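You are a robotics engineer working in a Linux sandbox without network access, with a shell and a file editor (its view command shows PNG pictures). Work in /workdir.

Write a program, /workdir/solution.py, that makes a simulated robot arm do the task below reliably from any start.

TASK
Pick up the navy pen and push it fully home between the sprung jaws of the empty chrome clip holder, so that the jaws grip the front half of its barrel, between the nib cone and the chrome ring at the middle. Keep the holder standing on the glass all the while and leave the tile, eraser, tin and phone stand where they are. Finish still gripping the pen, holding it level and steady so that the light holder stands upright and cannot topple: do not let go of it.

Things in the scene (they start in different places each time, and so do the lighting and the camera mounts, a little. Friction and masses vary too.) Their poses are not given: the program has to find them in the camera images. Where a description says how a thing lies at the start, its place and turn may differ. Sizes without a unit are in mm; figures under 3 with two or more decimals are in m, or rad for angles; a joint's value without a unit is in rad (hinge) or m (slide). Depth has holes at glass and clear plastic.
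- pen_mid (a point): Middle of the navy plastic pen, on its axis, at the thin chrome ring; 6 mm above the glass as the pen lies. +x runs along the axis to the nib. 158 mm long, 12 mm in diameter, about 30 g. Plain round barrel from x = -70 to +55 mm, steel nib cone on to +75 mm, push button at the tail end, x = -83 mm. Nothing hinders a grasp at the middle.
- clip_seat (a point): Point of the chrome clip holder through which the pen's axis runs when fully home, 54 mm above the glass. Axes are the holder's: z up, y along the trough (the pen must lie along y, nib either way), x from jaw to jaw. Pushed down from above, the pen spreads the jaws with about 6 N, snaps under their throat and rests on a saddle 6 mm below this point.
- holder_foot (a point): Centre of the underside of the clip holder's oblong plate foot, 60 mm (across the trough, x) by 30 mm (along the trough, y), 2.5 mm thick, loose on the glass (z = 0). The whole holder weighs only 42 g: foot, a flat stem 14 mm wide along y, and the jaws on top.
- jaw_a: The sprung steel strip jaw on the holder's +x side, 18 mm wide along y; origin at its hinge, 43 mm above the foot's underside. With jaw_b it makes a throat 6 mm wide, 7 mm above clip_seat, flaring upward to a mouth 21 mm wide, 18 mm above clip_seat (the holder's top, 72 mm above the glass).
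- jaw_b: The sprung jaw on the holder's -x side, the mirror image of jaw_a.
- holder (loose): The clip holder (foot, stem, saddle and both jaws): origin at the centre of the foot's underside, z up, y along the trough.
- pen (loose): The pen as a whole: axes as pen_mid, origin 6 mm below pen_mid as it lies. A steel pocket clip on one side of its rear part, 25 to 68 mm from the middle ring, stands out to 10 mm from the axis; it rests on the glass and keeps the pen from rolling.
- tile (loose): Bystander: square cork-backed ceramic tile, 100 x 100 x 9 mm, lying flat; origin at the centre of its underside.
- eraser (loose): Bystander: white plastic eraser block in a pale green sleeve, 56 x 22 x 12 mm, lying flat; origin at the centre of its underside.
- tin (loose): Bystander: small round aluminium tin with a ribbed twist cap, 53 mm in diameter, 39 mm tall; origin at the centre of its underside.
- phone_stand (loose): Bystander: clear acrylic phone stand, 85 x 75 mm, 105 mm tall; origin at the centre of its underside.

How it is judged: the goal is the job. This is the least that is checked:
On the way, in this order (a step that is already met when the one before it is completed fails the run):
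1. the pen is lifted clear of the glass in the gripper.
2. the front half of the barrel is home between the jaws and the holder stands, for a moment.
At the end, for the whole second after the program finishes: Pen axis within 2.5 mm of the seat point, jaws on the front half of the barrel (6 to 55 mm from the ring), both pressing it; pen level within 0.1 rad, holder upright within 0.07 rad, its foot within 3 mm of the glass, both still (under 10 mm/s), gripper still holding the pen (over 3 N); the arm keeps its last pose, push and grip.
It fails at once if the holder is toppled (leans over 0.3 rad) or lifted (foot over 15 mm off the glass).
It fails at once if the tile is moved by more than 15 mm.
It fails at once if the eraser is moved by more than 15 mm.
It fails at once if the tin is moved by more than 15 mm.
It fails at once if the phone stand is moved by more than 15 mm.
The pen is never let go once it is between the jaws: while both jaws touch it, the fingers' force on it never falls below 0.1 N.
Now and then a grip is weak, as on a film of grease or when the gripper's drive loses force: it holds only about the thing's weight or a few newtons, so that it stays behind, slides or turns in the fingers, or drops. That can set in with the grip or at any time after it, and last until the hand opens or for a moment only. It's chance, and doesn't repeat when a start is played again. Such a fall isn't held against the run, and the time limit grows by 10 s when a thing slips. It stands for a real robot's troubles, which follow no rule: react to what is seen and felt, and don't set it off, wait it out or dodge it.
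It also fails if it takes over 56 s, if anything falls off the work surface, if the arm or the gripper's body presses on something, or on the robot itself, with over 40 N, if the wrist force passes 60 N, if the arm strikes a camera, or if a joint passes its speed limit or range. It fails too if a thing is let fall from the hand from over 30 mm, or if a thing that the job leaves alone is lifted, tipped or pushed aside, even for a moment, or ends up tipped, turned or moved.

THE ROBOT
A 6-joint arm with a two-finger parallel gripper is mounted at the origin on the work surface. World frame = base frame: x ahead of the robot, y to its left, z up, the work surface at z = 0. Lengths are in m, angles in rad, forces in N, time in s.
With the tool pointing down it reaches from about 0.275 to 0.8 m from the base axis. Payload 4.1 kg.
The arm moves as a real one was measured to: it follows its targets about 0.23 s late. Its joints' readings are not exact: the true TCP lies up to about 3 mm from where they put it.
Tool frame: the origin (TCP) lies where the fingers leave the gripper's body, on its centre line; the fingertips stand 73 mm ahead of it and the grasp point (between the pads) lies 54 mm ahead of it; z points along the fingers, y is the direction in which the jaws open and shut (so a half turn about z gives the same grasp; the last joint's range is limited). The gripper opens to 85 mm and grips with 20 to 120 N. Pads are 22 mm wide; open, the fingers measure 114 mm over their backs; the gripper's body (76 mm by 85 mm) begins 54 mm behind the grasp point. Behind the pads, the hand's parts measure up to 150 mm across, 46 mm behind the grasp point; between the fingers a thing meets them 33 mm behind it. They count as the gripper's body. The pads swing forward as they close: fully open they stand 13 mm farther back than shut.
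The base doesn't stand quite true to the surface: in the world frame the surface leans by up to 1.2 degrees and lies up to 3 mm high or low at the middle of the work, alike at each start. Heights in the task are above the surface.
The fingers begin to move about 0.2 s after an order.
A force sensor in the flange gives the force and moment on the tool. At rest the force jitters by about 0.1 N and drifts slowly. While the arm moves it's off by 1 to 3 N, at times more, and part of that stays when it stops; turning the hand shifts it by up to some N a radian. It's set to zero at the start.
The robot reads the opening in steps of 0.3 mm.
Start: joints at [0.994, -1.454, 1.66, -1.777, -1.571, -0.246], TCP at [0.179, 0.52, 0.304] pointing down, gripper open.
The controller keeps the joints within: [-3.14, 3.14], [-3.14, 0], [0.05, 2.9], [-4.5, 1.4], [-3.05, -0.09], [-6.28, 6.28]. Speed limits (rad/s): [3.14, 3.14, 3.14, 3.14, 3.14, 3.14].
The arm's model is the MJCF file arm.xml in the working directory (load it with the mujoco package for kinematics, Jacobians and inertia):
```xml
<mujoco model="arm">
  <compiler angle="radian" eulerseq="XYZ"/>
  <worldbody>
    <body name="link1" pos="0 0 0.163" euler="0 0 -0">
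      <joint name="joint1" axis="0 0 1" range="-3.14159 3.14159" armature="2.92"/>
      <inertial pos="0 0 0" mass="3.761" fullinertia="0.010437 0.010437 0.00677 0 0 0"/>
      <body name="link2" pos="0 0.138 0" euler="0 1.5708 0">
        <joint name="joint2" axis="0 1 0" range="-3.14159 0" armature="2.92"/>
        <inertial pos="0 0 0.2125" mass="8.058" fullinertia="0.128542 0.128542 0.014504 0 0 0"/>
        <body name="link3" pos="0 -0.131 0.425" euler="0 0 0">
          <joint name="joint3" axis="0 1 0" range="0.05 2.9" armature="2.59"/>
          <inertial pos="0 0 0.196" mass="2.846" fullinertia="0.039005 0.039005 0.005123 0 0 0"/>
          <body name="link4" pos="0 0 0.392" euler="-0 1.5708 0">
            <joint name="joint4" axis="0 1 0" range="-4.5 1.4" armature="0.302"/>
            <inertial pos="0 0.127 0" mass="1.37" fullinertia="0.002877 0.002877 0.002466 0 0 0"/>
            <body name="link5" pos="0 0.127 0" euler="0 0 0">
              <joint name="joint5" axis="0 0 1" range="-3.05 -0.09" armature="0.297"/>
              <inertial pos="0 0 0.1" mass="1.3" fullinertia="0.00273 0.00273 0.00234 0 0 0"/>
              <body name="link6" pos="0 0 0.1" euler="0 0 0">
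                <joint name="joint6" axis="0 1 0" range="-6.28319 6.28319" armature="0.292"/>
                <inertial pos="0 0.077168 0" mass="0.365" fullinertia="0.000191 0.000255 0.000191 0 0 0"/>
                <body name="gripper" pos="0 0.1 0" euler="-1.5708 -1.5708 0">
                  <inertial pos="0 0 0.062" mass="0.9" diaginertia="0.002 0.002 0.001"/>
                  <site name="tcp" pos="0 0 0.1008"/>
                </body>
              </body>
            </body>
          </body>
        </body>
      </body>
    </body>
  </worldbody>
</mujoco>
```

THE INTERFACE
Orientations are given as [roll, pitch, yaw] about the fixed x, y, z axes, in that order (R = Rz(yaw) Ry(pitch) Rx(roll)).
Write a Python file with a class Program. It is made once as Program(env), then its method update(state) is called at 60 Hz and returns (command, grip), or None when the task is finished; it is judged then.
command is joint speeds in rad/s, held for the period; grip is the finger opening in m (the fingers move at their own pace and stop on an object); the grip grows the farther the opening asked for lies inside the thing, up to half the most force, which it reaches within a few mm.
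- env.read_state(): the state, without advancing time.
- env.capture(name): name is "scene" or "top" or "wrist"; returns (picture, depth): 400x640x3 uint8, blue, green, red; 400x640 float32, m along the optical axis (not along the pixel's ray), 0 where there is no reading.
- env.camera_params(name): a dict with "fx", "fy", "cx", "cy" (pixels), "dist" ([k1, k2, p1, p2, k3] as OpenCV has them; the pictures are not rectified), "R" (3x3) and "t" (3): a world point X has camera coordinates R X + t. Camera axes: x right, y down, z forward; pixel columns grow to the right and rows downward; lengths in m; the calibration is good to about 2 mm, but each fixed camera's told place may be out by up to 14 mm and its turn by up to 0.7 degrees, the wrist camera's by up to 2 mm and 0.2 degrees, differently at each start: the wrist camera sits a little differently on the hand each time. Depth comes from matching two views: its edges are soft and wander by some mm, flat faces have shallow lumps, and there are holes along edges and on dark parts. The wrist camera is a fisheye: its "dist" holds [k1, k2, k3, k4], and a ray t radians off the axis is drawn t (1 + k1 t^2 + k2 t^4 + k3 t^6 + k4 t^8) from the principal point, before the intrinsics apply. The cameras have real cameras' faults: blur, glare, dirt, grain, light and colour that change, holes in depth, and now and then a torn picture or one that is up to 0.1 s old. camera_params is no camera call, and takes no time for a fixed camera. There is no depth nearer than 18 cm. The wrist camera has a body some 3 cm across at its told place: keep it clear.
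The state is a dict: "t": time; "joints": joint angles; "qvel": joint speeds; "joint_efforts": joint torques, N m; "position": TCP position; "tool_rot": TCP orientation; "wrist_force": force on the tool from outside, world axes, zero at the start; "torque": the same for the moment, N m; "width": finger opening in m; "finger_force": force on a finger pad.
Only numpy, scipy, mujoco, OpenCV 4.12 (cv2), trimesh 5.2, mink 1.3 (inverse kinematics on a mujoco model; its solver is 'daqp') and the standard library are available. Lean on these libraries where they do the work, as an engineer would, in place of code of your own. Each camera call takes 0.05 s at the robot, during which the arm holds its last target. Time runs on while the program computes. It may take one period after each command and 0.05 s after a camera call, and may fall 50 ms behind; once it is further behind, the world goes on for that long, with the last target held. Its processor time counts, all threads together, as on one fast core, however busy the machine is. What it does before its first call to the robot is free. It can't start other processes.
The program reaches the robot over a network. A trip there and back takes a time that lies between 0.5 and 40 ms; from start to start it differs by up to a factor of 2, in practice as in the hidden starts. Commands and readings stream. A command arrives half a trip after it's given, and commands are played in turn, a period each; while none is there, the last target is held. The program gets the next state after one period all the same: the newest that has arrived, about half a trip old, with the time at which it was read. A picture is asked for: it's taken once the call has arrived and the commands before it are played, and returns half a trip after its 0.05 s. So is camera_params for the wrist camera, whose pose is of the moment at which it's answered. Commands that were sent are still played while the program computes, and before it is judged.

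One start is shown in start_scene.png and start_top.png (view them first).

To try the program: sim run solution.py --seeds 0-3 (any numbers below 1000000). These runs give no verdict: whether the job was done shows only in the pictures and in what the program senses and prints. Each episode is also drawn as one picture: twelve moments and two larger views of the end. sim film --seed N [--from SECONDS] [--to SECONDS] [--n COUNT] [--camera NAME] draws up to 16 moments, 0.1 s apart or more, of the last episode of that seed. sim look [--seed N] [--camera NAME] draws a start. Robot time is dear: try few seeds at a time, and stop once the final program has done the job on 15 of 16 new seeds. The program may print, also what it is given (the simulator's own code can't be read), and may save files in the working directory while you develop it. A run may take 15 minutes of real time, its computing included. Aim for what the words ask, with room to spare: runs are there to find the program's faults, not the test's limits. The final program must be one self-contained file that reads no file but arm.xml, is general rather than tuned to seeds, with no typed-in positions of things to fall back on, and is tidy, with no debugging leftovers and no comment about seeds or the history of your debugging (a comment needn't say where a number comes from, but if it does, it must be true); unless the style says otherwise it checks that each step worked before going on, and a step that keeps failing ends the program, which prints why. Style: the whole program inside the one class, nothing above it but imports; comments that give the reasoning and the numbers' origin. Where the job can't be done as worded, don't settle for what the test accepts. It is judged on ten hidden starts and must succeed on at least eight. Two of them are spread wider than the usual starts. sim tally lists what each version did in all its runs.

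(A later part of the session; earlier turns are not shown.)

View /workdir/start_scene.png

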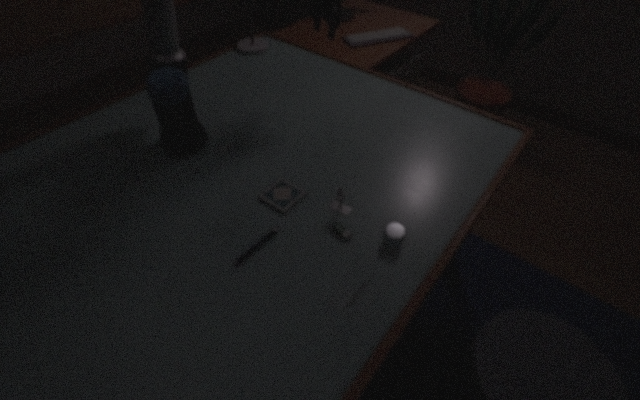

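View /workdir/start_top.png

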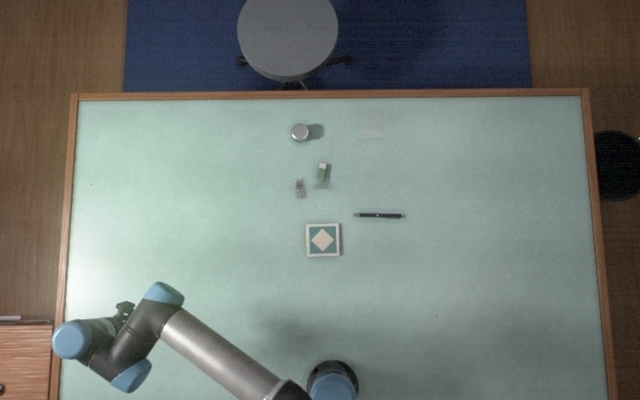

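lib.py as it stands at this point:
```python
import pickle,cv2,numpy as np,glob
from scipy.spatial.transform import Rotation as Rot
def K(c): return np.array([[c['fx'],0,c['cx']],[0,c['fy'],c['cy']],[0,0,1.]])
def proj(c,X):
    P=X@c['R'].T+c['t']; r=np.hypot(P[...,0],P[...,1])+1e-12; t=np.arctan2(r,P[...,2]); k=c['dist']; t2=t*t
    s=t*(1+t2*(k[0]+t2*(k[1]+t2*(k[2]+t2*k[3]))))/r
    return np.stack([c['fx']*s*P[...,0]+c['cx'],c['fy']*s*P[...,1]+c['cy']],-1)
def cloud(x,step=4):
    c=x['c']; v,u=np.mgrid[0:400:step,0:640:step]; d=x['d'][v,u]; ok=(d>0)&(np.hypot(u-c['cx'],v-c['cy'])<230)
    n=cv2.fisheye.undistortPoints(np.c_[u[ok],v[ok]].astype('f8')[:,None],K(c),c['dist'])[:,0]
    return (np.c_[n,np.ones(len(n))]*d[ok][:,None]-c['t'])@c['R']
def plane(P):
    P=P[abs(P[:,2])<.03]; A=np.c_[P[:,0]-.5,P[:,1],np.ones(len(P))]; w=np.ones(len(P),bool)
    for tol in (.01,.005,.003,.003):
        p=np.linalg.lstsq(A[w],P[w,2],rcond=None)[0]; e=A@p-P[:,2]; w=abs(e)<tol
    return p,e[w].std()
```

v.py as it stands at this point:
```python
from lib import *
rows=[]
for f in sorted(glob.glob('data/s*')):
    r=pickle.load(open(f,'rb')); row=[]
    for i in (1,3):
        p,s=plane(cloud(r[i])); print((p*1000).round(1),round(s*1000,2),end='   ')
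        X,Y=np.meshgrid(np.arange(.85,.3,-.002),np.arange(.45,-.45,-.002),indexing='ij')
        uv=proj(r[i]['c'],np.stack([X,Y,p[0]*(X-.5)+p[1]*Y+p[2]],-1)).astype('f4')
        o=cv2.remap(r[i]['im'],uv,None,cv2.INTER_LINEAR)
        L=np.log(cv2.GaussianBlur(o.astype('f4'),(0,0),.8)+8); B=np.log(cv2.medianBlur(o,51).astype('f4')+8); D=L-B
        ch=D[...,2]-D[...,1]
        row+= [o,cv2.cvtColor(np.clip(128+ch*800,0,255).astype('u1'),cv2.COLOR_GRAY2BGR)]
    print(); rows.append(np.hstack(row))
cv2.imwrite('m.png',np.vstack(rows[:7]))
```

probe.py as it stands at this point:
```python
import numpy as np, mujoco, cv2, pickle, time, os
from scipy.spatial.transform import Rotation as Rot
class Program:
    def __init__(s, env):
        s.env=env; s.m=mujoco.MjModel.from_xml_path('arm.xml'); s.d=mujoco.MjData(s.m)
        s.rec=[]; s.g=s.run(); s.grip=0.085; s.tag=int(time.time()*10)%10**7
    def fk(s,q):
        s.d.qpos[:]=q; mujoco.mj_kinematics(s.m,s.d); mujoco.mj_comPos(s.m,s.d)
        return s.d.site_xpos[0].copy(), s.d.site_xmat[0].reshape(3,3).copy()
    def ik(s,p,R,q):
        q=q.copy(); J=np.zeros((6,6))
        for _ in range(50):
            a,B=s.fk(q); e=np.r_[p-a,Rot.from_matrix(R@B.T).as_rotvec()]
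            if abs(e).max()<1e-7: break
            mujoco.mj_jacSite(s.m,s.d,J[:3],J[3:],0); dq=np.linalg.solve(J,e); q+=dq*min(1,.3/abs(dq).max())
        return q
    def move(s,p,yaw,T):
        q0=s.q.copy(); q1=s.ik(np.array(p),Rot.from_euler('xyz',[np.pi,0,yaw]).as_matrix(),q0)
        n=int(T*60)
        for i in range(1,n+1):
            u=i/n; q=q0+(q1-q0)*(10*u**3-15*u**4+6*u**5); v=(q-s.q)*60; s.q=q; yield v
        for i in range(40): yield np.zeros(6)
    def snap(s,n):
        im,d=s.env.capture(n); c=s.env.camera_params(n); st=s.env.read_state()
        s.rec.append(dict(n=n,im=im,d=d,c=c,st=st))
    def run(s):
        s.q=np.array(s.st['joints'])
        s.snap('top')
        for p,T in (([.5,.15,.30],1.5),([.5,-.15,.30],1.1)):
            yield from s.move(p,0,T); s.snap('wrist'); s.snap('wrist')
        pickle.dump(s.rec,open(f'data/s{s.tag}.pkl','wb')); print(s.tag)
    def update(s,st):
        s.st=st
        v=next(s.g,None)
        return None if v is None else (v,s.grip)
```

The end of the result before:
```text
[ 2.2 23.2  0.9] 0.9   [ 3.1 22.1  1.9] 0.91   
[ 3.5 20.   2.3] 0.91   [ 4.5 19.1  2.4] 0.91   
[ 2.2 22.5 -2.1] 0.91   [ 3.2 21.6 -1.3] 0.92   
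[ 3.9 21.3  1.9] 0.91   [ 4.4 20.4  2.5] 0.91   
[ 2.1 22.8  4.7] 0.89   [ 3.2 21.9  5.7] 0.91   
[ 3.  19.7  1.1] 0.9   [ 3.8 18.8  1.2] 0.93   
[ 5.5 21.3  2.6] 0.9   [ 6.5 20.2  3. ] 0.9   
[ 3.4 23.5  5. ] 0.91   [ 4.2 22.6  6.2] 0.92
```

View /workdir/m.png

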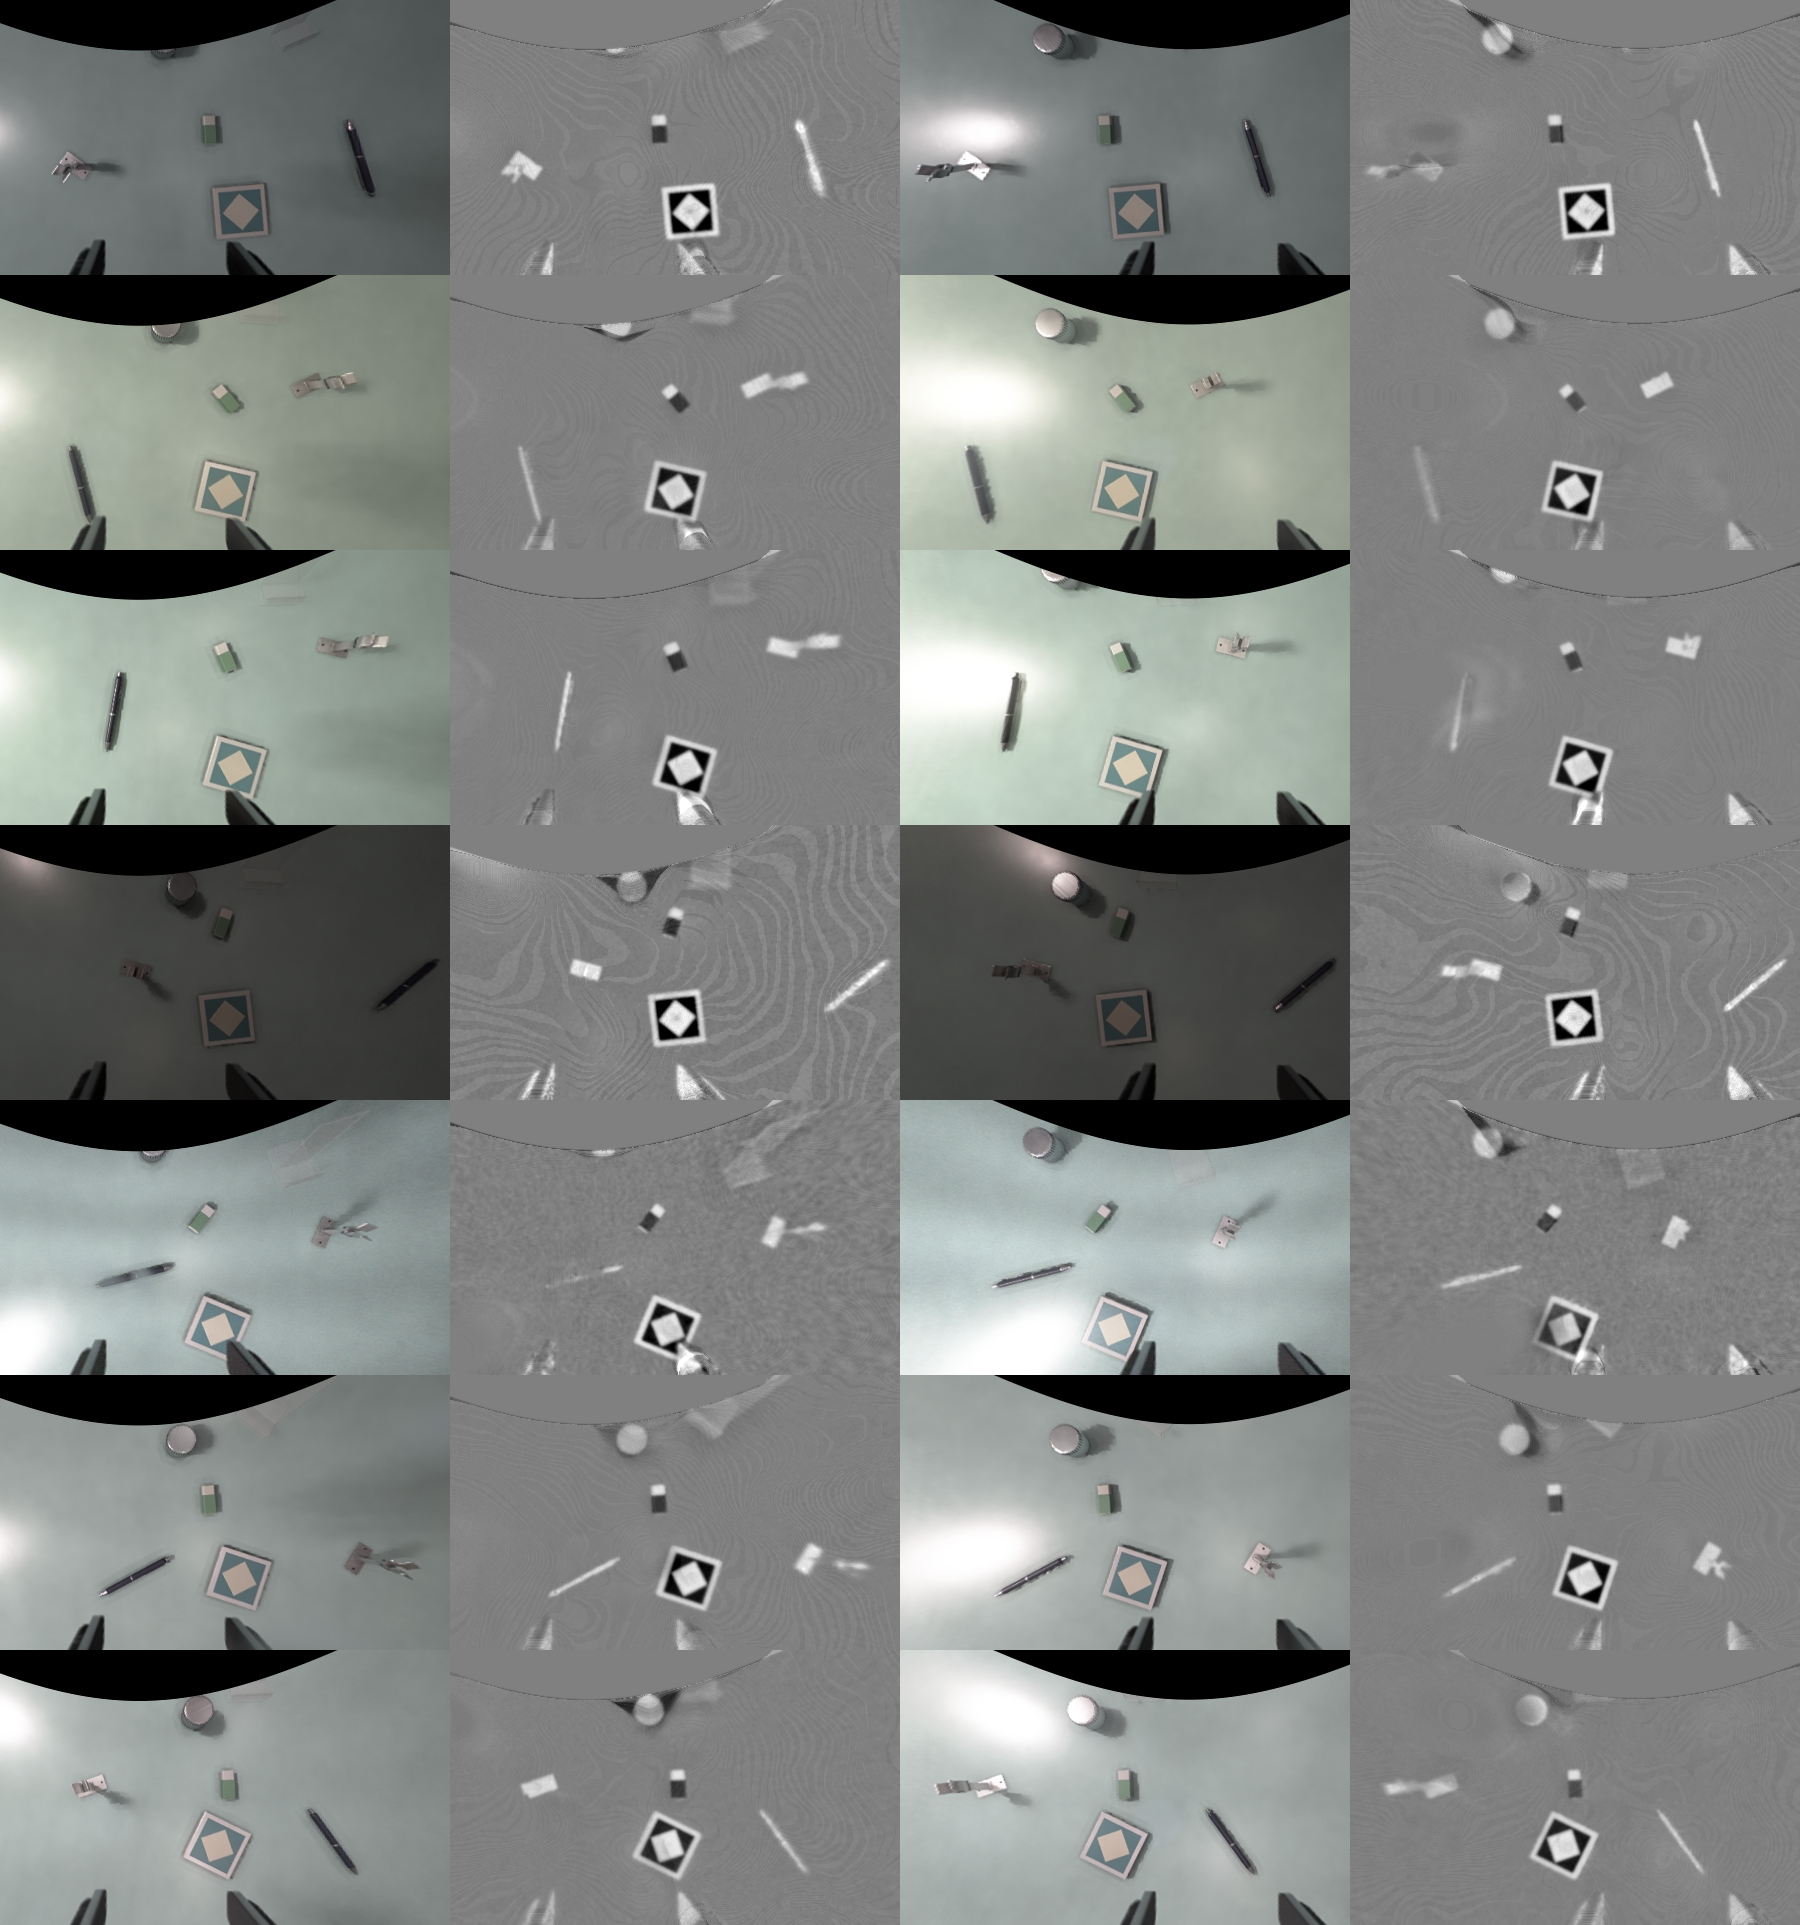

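```bash
cd /workdir; cat > v.py <<'E'
from lib import *
from scipy import ndimage
import time
cv2.setNumThreads(1)
def maps(x,p):
    X,Y=np.meshgrid(np.arange(.26,.84,.002),np.arange(-.5,.5,.002),indexing='ij')
    W=np.stack([X,Y,p[0]*(X-.5)+p[1]*Y+p[2]],-1)
    uv=proj(x['c'],W).astype('f4')
    ok=(uv[...,1]>2)&(uv[...,1]<248)&(abs(uv[...,0]-316)<290)
    L=np.log(cv2.remap(x['im'].astype('f4'),uv,None,cv2.INTER_LINEAR,borderMode=cv2.BORDER_REPLICATE)+8)
    out=[]
    for m in (L[...,2]-L[...,1],-L[...,1]):
        m=np.where(ok,m,np.median(m[ok]))
        b=cv2.resize(ndimage.median_filter(m[4::8,4::8],9),m.shape[::-1])
        out.append((m-b)*ok)
    return out+[ok]
def box(a,l,w,n):
    i,j=np.mgrid[-n:n+1,-n:n+1]*2.
    u=i*np.cos(a)+j*np.sin(a); v=-i*np.sin(a)+j*np.cos(a)
    return (np.clip((l/2-abs(u))/2+.5,0,1)*np.clip((w/2-abs(v))/2+.5,0,1)).astype('f4')
rows=[]
for f in sorted(glob.glob('data/s*')):
    r=pickle.load(open(f,'rb')); t0=time.time()
    p,_=plane(np.vstack([cloud(r[i]) for i in (1,3)]))
    M=[maps(r[i],p) for i in (1,3)]
    n=np.maximum(sum(m[2].astype('f4') for m in M),1)
    ch=np.minimum(*[np.where(m[2],np.clip(m[0]/.06,-1,1),1) for m in M])*(M[0][2]|M[1][2]); ch=ch.astype('f4')
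    dk=(sum(np.clip(m[1]/.5,-.3,1) for m in M)/n).astype('f4')
    res=[]
    for name,im,sur,l,w,g,N in (('h',ch,abs(ch),60,30,12,18),('p',dk,abs(dk),125,12,12,36)):
        S=[]
        for a in np.arange(N)*np.pi/N:
            k=int(l/4+14); b=box(a,l,w,k); o=box(a,l+2*g+6,w+2*g+6,k)-box(a,l+6,w+6,k)
            S.append(cv2.filter2D(im,-1,b/b.sum())-cv2.filter2D(sur,-1,o/o.sum()))
        S=np.array(S); B=S.max(0); c=[]
        for _ in range(3):
            i,j=np.unravel_index(B.argmax(),B.shape); c.append((round(float(B[i,j]),2),round(.26+i*.002,3).item(),round(-.5+j*.002,3).item(),int(S[:,i,j].argmax()*180/N)))
            cv2.circle(B,(j,i),35,-1,-1)
        print(name,c)
    print(time.time()-t0)
    d=r[0]['d']
    rows.append(np.hstack([ch*127+128,dk*127+128,(d[50:340]>0)*255]).astype('u1'))
cv2.imwrite('m.png',np.vstack(rows[:7]))
E
python v.py
```

View /workdir/m.png

```text
h [(0.65, 0.778, 0.16, 130), (0.43, 0.51, 0.294, 90), (0.39, 0.492, -0.276, 0)]
p [(0.66, 0.52, -0.272, 15), (0.5, 0.516, 0.272, 90), (0.48, 0.78, 0.112, 70)]
1.200692892074585
h [(0.93, 0.63, -0.164, 120), (0.74, 0.76, 0.152, 80), (0.55, 0.772, -0.08, 100)]
p [(0.61, 0.448, 0.292, 15), (0.4, 0.38, 0.274, 10), (0.38, 0.76, 0.108, 65)]
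1.1533405780792236
h [(0.93, 0.656, -0.214, 80), (0.34, 0.794, 0.14, 50), (0.23, 0.778, -0.132, 10)]
p [(0.6, 0.512, 0.222, 170), (0.48, 0.776, 0.09, 80), (0.35, 0.582, 0.214, 175)]
1.1665575504302979
h [(0.87, 0.562, 0.18, 70), (0.48, 0.774, 0.12, 70), (0.38, 0.754, -0.048, 0)]
p [(0.71, 0.54, -0.372, 130), (0.49, 0.538, 0.154, 50), (0.42, 0.494, -0.318, 130)]
1.1593282222747803
h [(0.86, 0.586, -0.198, 160), (0.66, 0.764, 0.178, 70), (0.41, 0.802, -0.23, 120)]
p [(0.73, 0.504, 0.168, 105), (0.59, 0.448, 0.002, 65), (0.49, 0.486, 0.236, 105)]
1.1171989440917969
h [(0.92, 0.484, -0.264, 150), (0.49, 0.766, -0.058, 100), (0.33, 0.79, -0.124, 120)]
p [(0.8, 0.448, 0.184, 120), (0.44, 0.48, 0.12, 115), (0.34, 0.7, 0.068, 110)]
1.1083269119262695
h [(0.79, 0.578, 0.27, 110), (0.64, 0.738, 0.076, 30), (0.43, 0.766, -0.054, 100)]
p [(0.82, 0.456, -0.222, 35), (0.54, 0.514, -0.18, 35), (0.4, 0.564, 0.242, 70)]
1.1141581535339355
h [(0.86, 0.478, -0.336, 70), (0.56, 0.734, 0.068, 30), (0.28, 0.724, -0.106, 90)]
p [(0.7, 0.55, 0.272, 170), (0.44, 0.48, 0.286, 165), (0.39, 0.454, -0.054, 5)]
1.128511905670166
```

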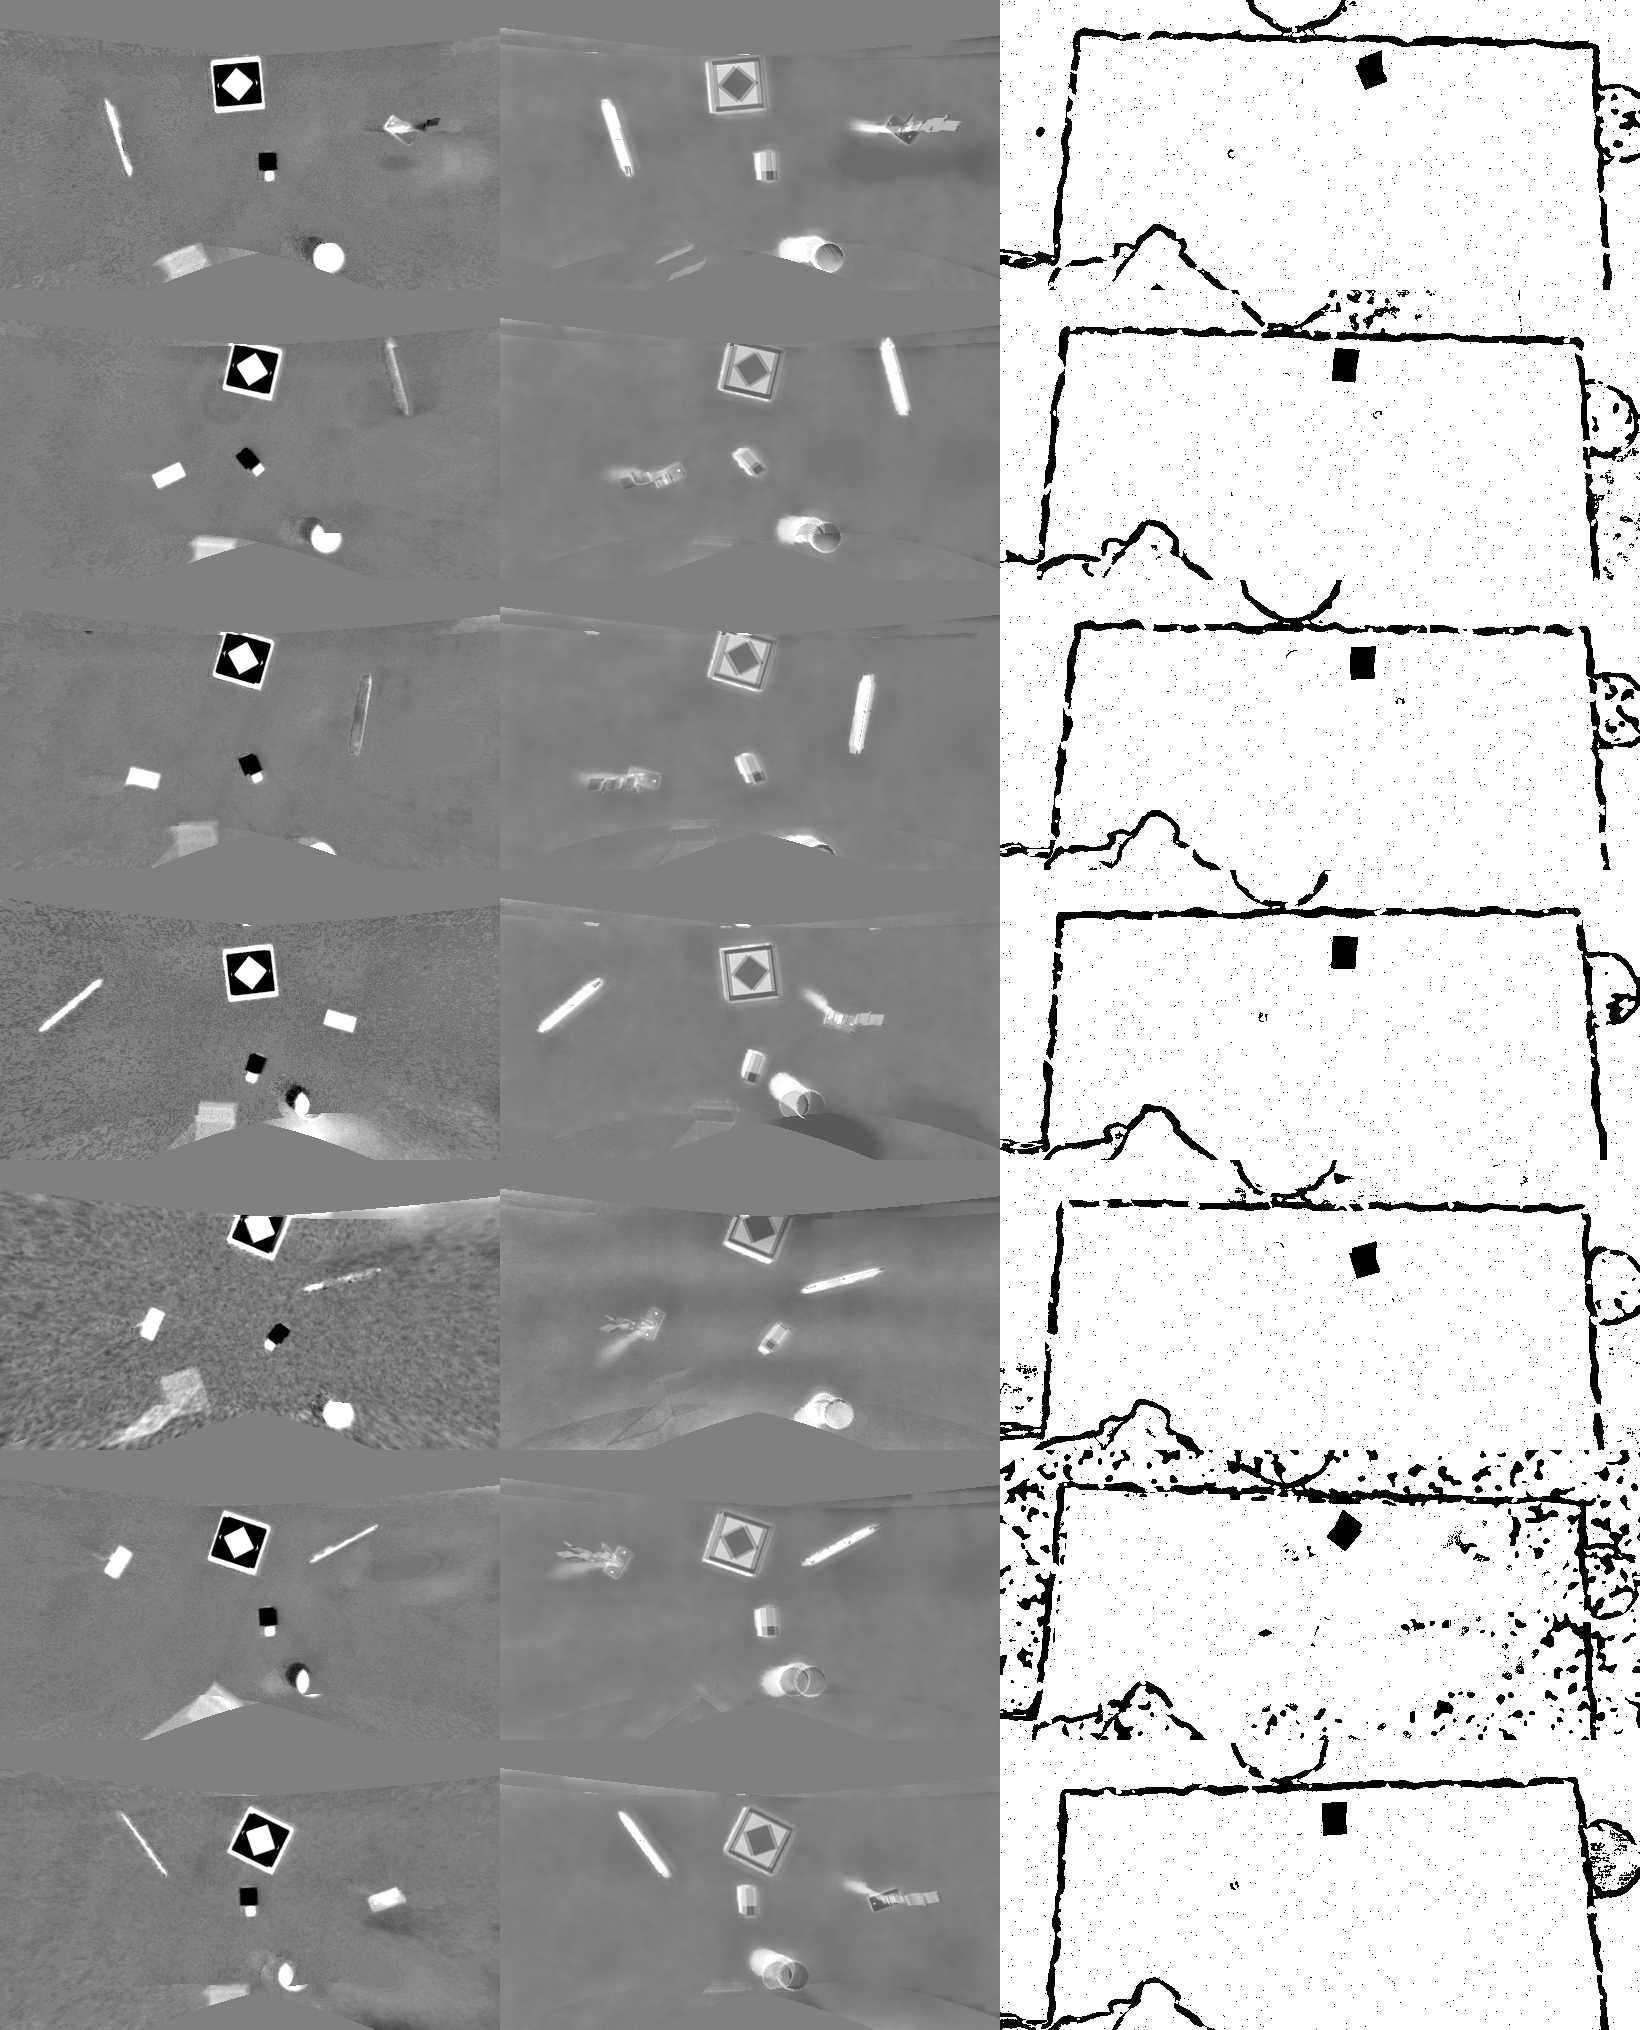

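```bash
cd /workdir; python - <<'E'
s=open('probe.py').read()
v=open('v.py').read()
pre=open('lib.py').read()+"from scipy import ndimage\n"+v[v.index('def maps'):v.index('rows=[]')]
a=s.index("    def run(s):"); b=s.index("    def update")
s=pre+s[:a]+'''    def run(s):
        s.q=np.array(s.st['joints']); s.tag=int.from_bytes(os.urandom(3),'big'); s.grip=.034
        s.snap('top')
        for p,T in (([.49,.2,.34],1.5),([.49,0,.34],.8),([.49,-.2,.34],.8)):
            yield from s.move(p,0,T); s.snap('wrist')
        r=s.rec
        p,_=plane(np.vstack([cloud(r[i]) for i in (1,2,3)]))
        M=[maps(r[i],p) for i in (1,2,3)]
        ch=np.median([np.clip(m[0]/.06,-1,1) for m in M],0).astype('f4'); dk=np.median([np.clip(m[1]/.5,-.3,1) for m in M],0).astype('f4')
        res=[]
        for name,im,sur,l,w,g,N in (('h',ch,abs(ch),60,30,12,18),('p',dk,abs(dk),125,12,12,36)):
            S=[]
            for a in np.arange(N)*np.pi/N:
                k=int(l/4+14); b=box(a,l,w,k); o=box(a,l+2*g+6,w+2*g+6,k)-box(a,l+6,w+6,k)
                S.append(cv2.filter2D(im,-1,b/b.sum())-cv2.filter2D(sur,-1,o/o.sum()))
            S=np.array(S); B=S.max(0)[:215]
            i,j=np.unravel_index(B.argmax(),B.shape); res.append((.26+i*.002,-.5+j*.002,S[:,i,j].argmax()*np.pi/N))
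        print(s.tag,res)
        for (x,y,a),z,offs in ((res[0],.185,((-.085,.017),(-.027,0),(-.06,.06))),(res[1],.14,((-.06,.06),(-.06,-.03),(-.03,0)))):
            if z>.15: a+=np.pi/2
            a=(a+np.pi/2)%np.pi-np.pi/2
            T=1.5
            for dx,dy in offs:
                c,n=np.cos(a),np.sin(a)
                yield from s.move([x+c*dx-n*dy*-1,y+n*dx+c*dy*-1,z+.021*y if T<1 else z+.021*y+.0],a,T); s.snap('wrist'); T=.6
            yield from s.move([x,y,.22],a,.5)
        pickle.dump((s.rec,p,res),open(f'data/c{s.tag}.pkl','wb'))
'''+s[b:]
open('probe2.py','w').write(s)
E
sim run probe2.py --seeds 3-7 | grep -v drawn
cat > v2.py <<'E'
from lib import *
rows=[]
for f in sorted(glob.glob('data/c*')):
    r,p,res=pickle.load(open(f,'rb')); row=[]
    for i in range(4,10):
        x,y,a=res[i>6]; u,v=proj(r[i]['c'],np.array([x,y,.021*y+(.02 if i<7 else 0)]))
        w,k=((80,100),4) if i<7 else ((80,200),2)
        row.append(cv2.resize(cv2.getRectSubPix(r[i]['im'],w if i<7 else (100,240),(u,v)),(320,400) if i<7 else (167,400),interpolation=cv2.INTER_CUBIC))
    rows.append(np.hstack(row)); print(f)
cv2.imwrite('m.png',np.vstack(rows))
E
python v2.py
```

View /workdir/m.png

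```text
seed 3: ran (20.02 s, 0.68 s of it while the program computed)
  peaks (forces smoothed over 0.04 s; joint_speed as a share of its limit): {'wrist_N': 2.01, 'joint_speed': 0.72}
  printed:
    2873851 [(np.float64(0.518), np.float64(0.29800000000000004), np.float64(1.0471975511965976)), (np.float64(0.52), np.float64(-0.272), np.float64(0.2617993877991494))]
seed 4: ran (20.02 s, 0.78 s of it while the program computed)
  peaks (forces smoothed over 0.04 s; joint_speed as a share of its limit): {'wrist_N': 1.65, 'joint_speed': 0.32}
  printed:
    6700566 [(np.float64(0.656), np.float64(-0.21399999999999997), np.float64(1.3962634015954636)), (np.float64(0.512), np.float64(0.22399999999999998), np.float64(2.9670597283903604))]
seed 5: ran (20.27 s, 0.92 s of it while the program computed)
  peaks (forces smoothed over 0.04 s; joint_speed as a share of its limit): {'wrist_N': 1.7, 'joint_speed': 0.42}
  printed:
    206633 [(np.float64(0.562), np.float64(0.18000000000000005), np.float64(1.2217304763960306)), (np.float64(0.538), np.float64(-0.37), np.float64(2.2689280275926285))]
seed 6: ran (20.07 s, 0.94 s of it while the program computed)
  peaks (forces smoothed over 0.04 s; joint_speed as a share of its limit): {'wrist_N': 1.65, 'joint_speed': 0.99}
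  printed:
    14793614 [(np.float64(0.5860000000000001), np.float64(-0.196), np.float64(2.792526803190927)), (np.float64(0.498), np.float64(0.19200000000000006), np.float64(1.8325957145940461))]
seed 7: ran (19.76 s, 0.51 s of it while the program computed)
  peaks (forces smoothed over 0.04 s; joint_speed as a share of its limit): {'wrist_N': 1.65, 'joint_speed': 0.59}
  printed:
    10116415 [(np.float64(0.43400000000000005), np.float64(0.18600000000000005), np.float64(1.5707963267948966)), (np.float64(0.504), np.float64(-0.2), np.float64(0.6981317007977318))]
5 run
data/c10116415.pkl
data/c14793614.pkl
data/c206633.pkl
data/c2873851.pkl
data/c6700566.pkl
```

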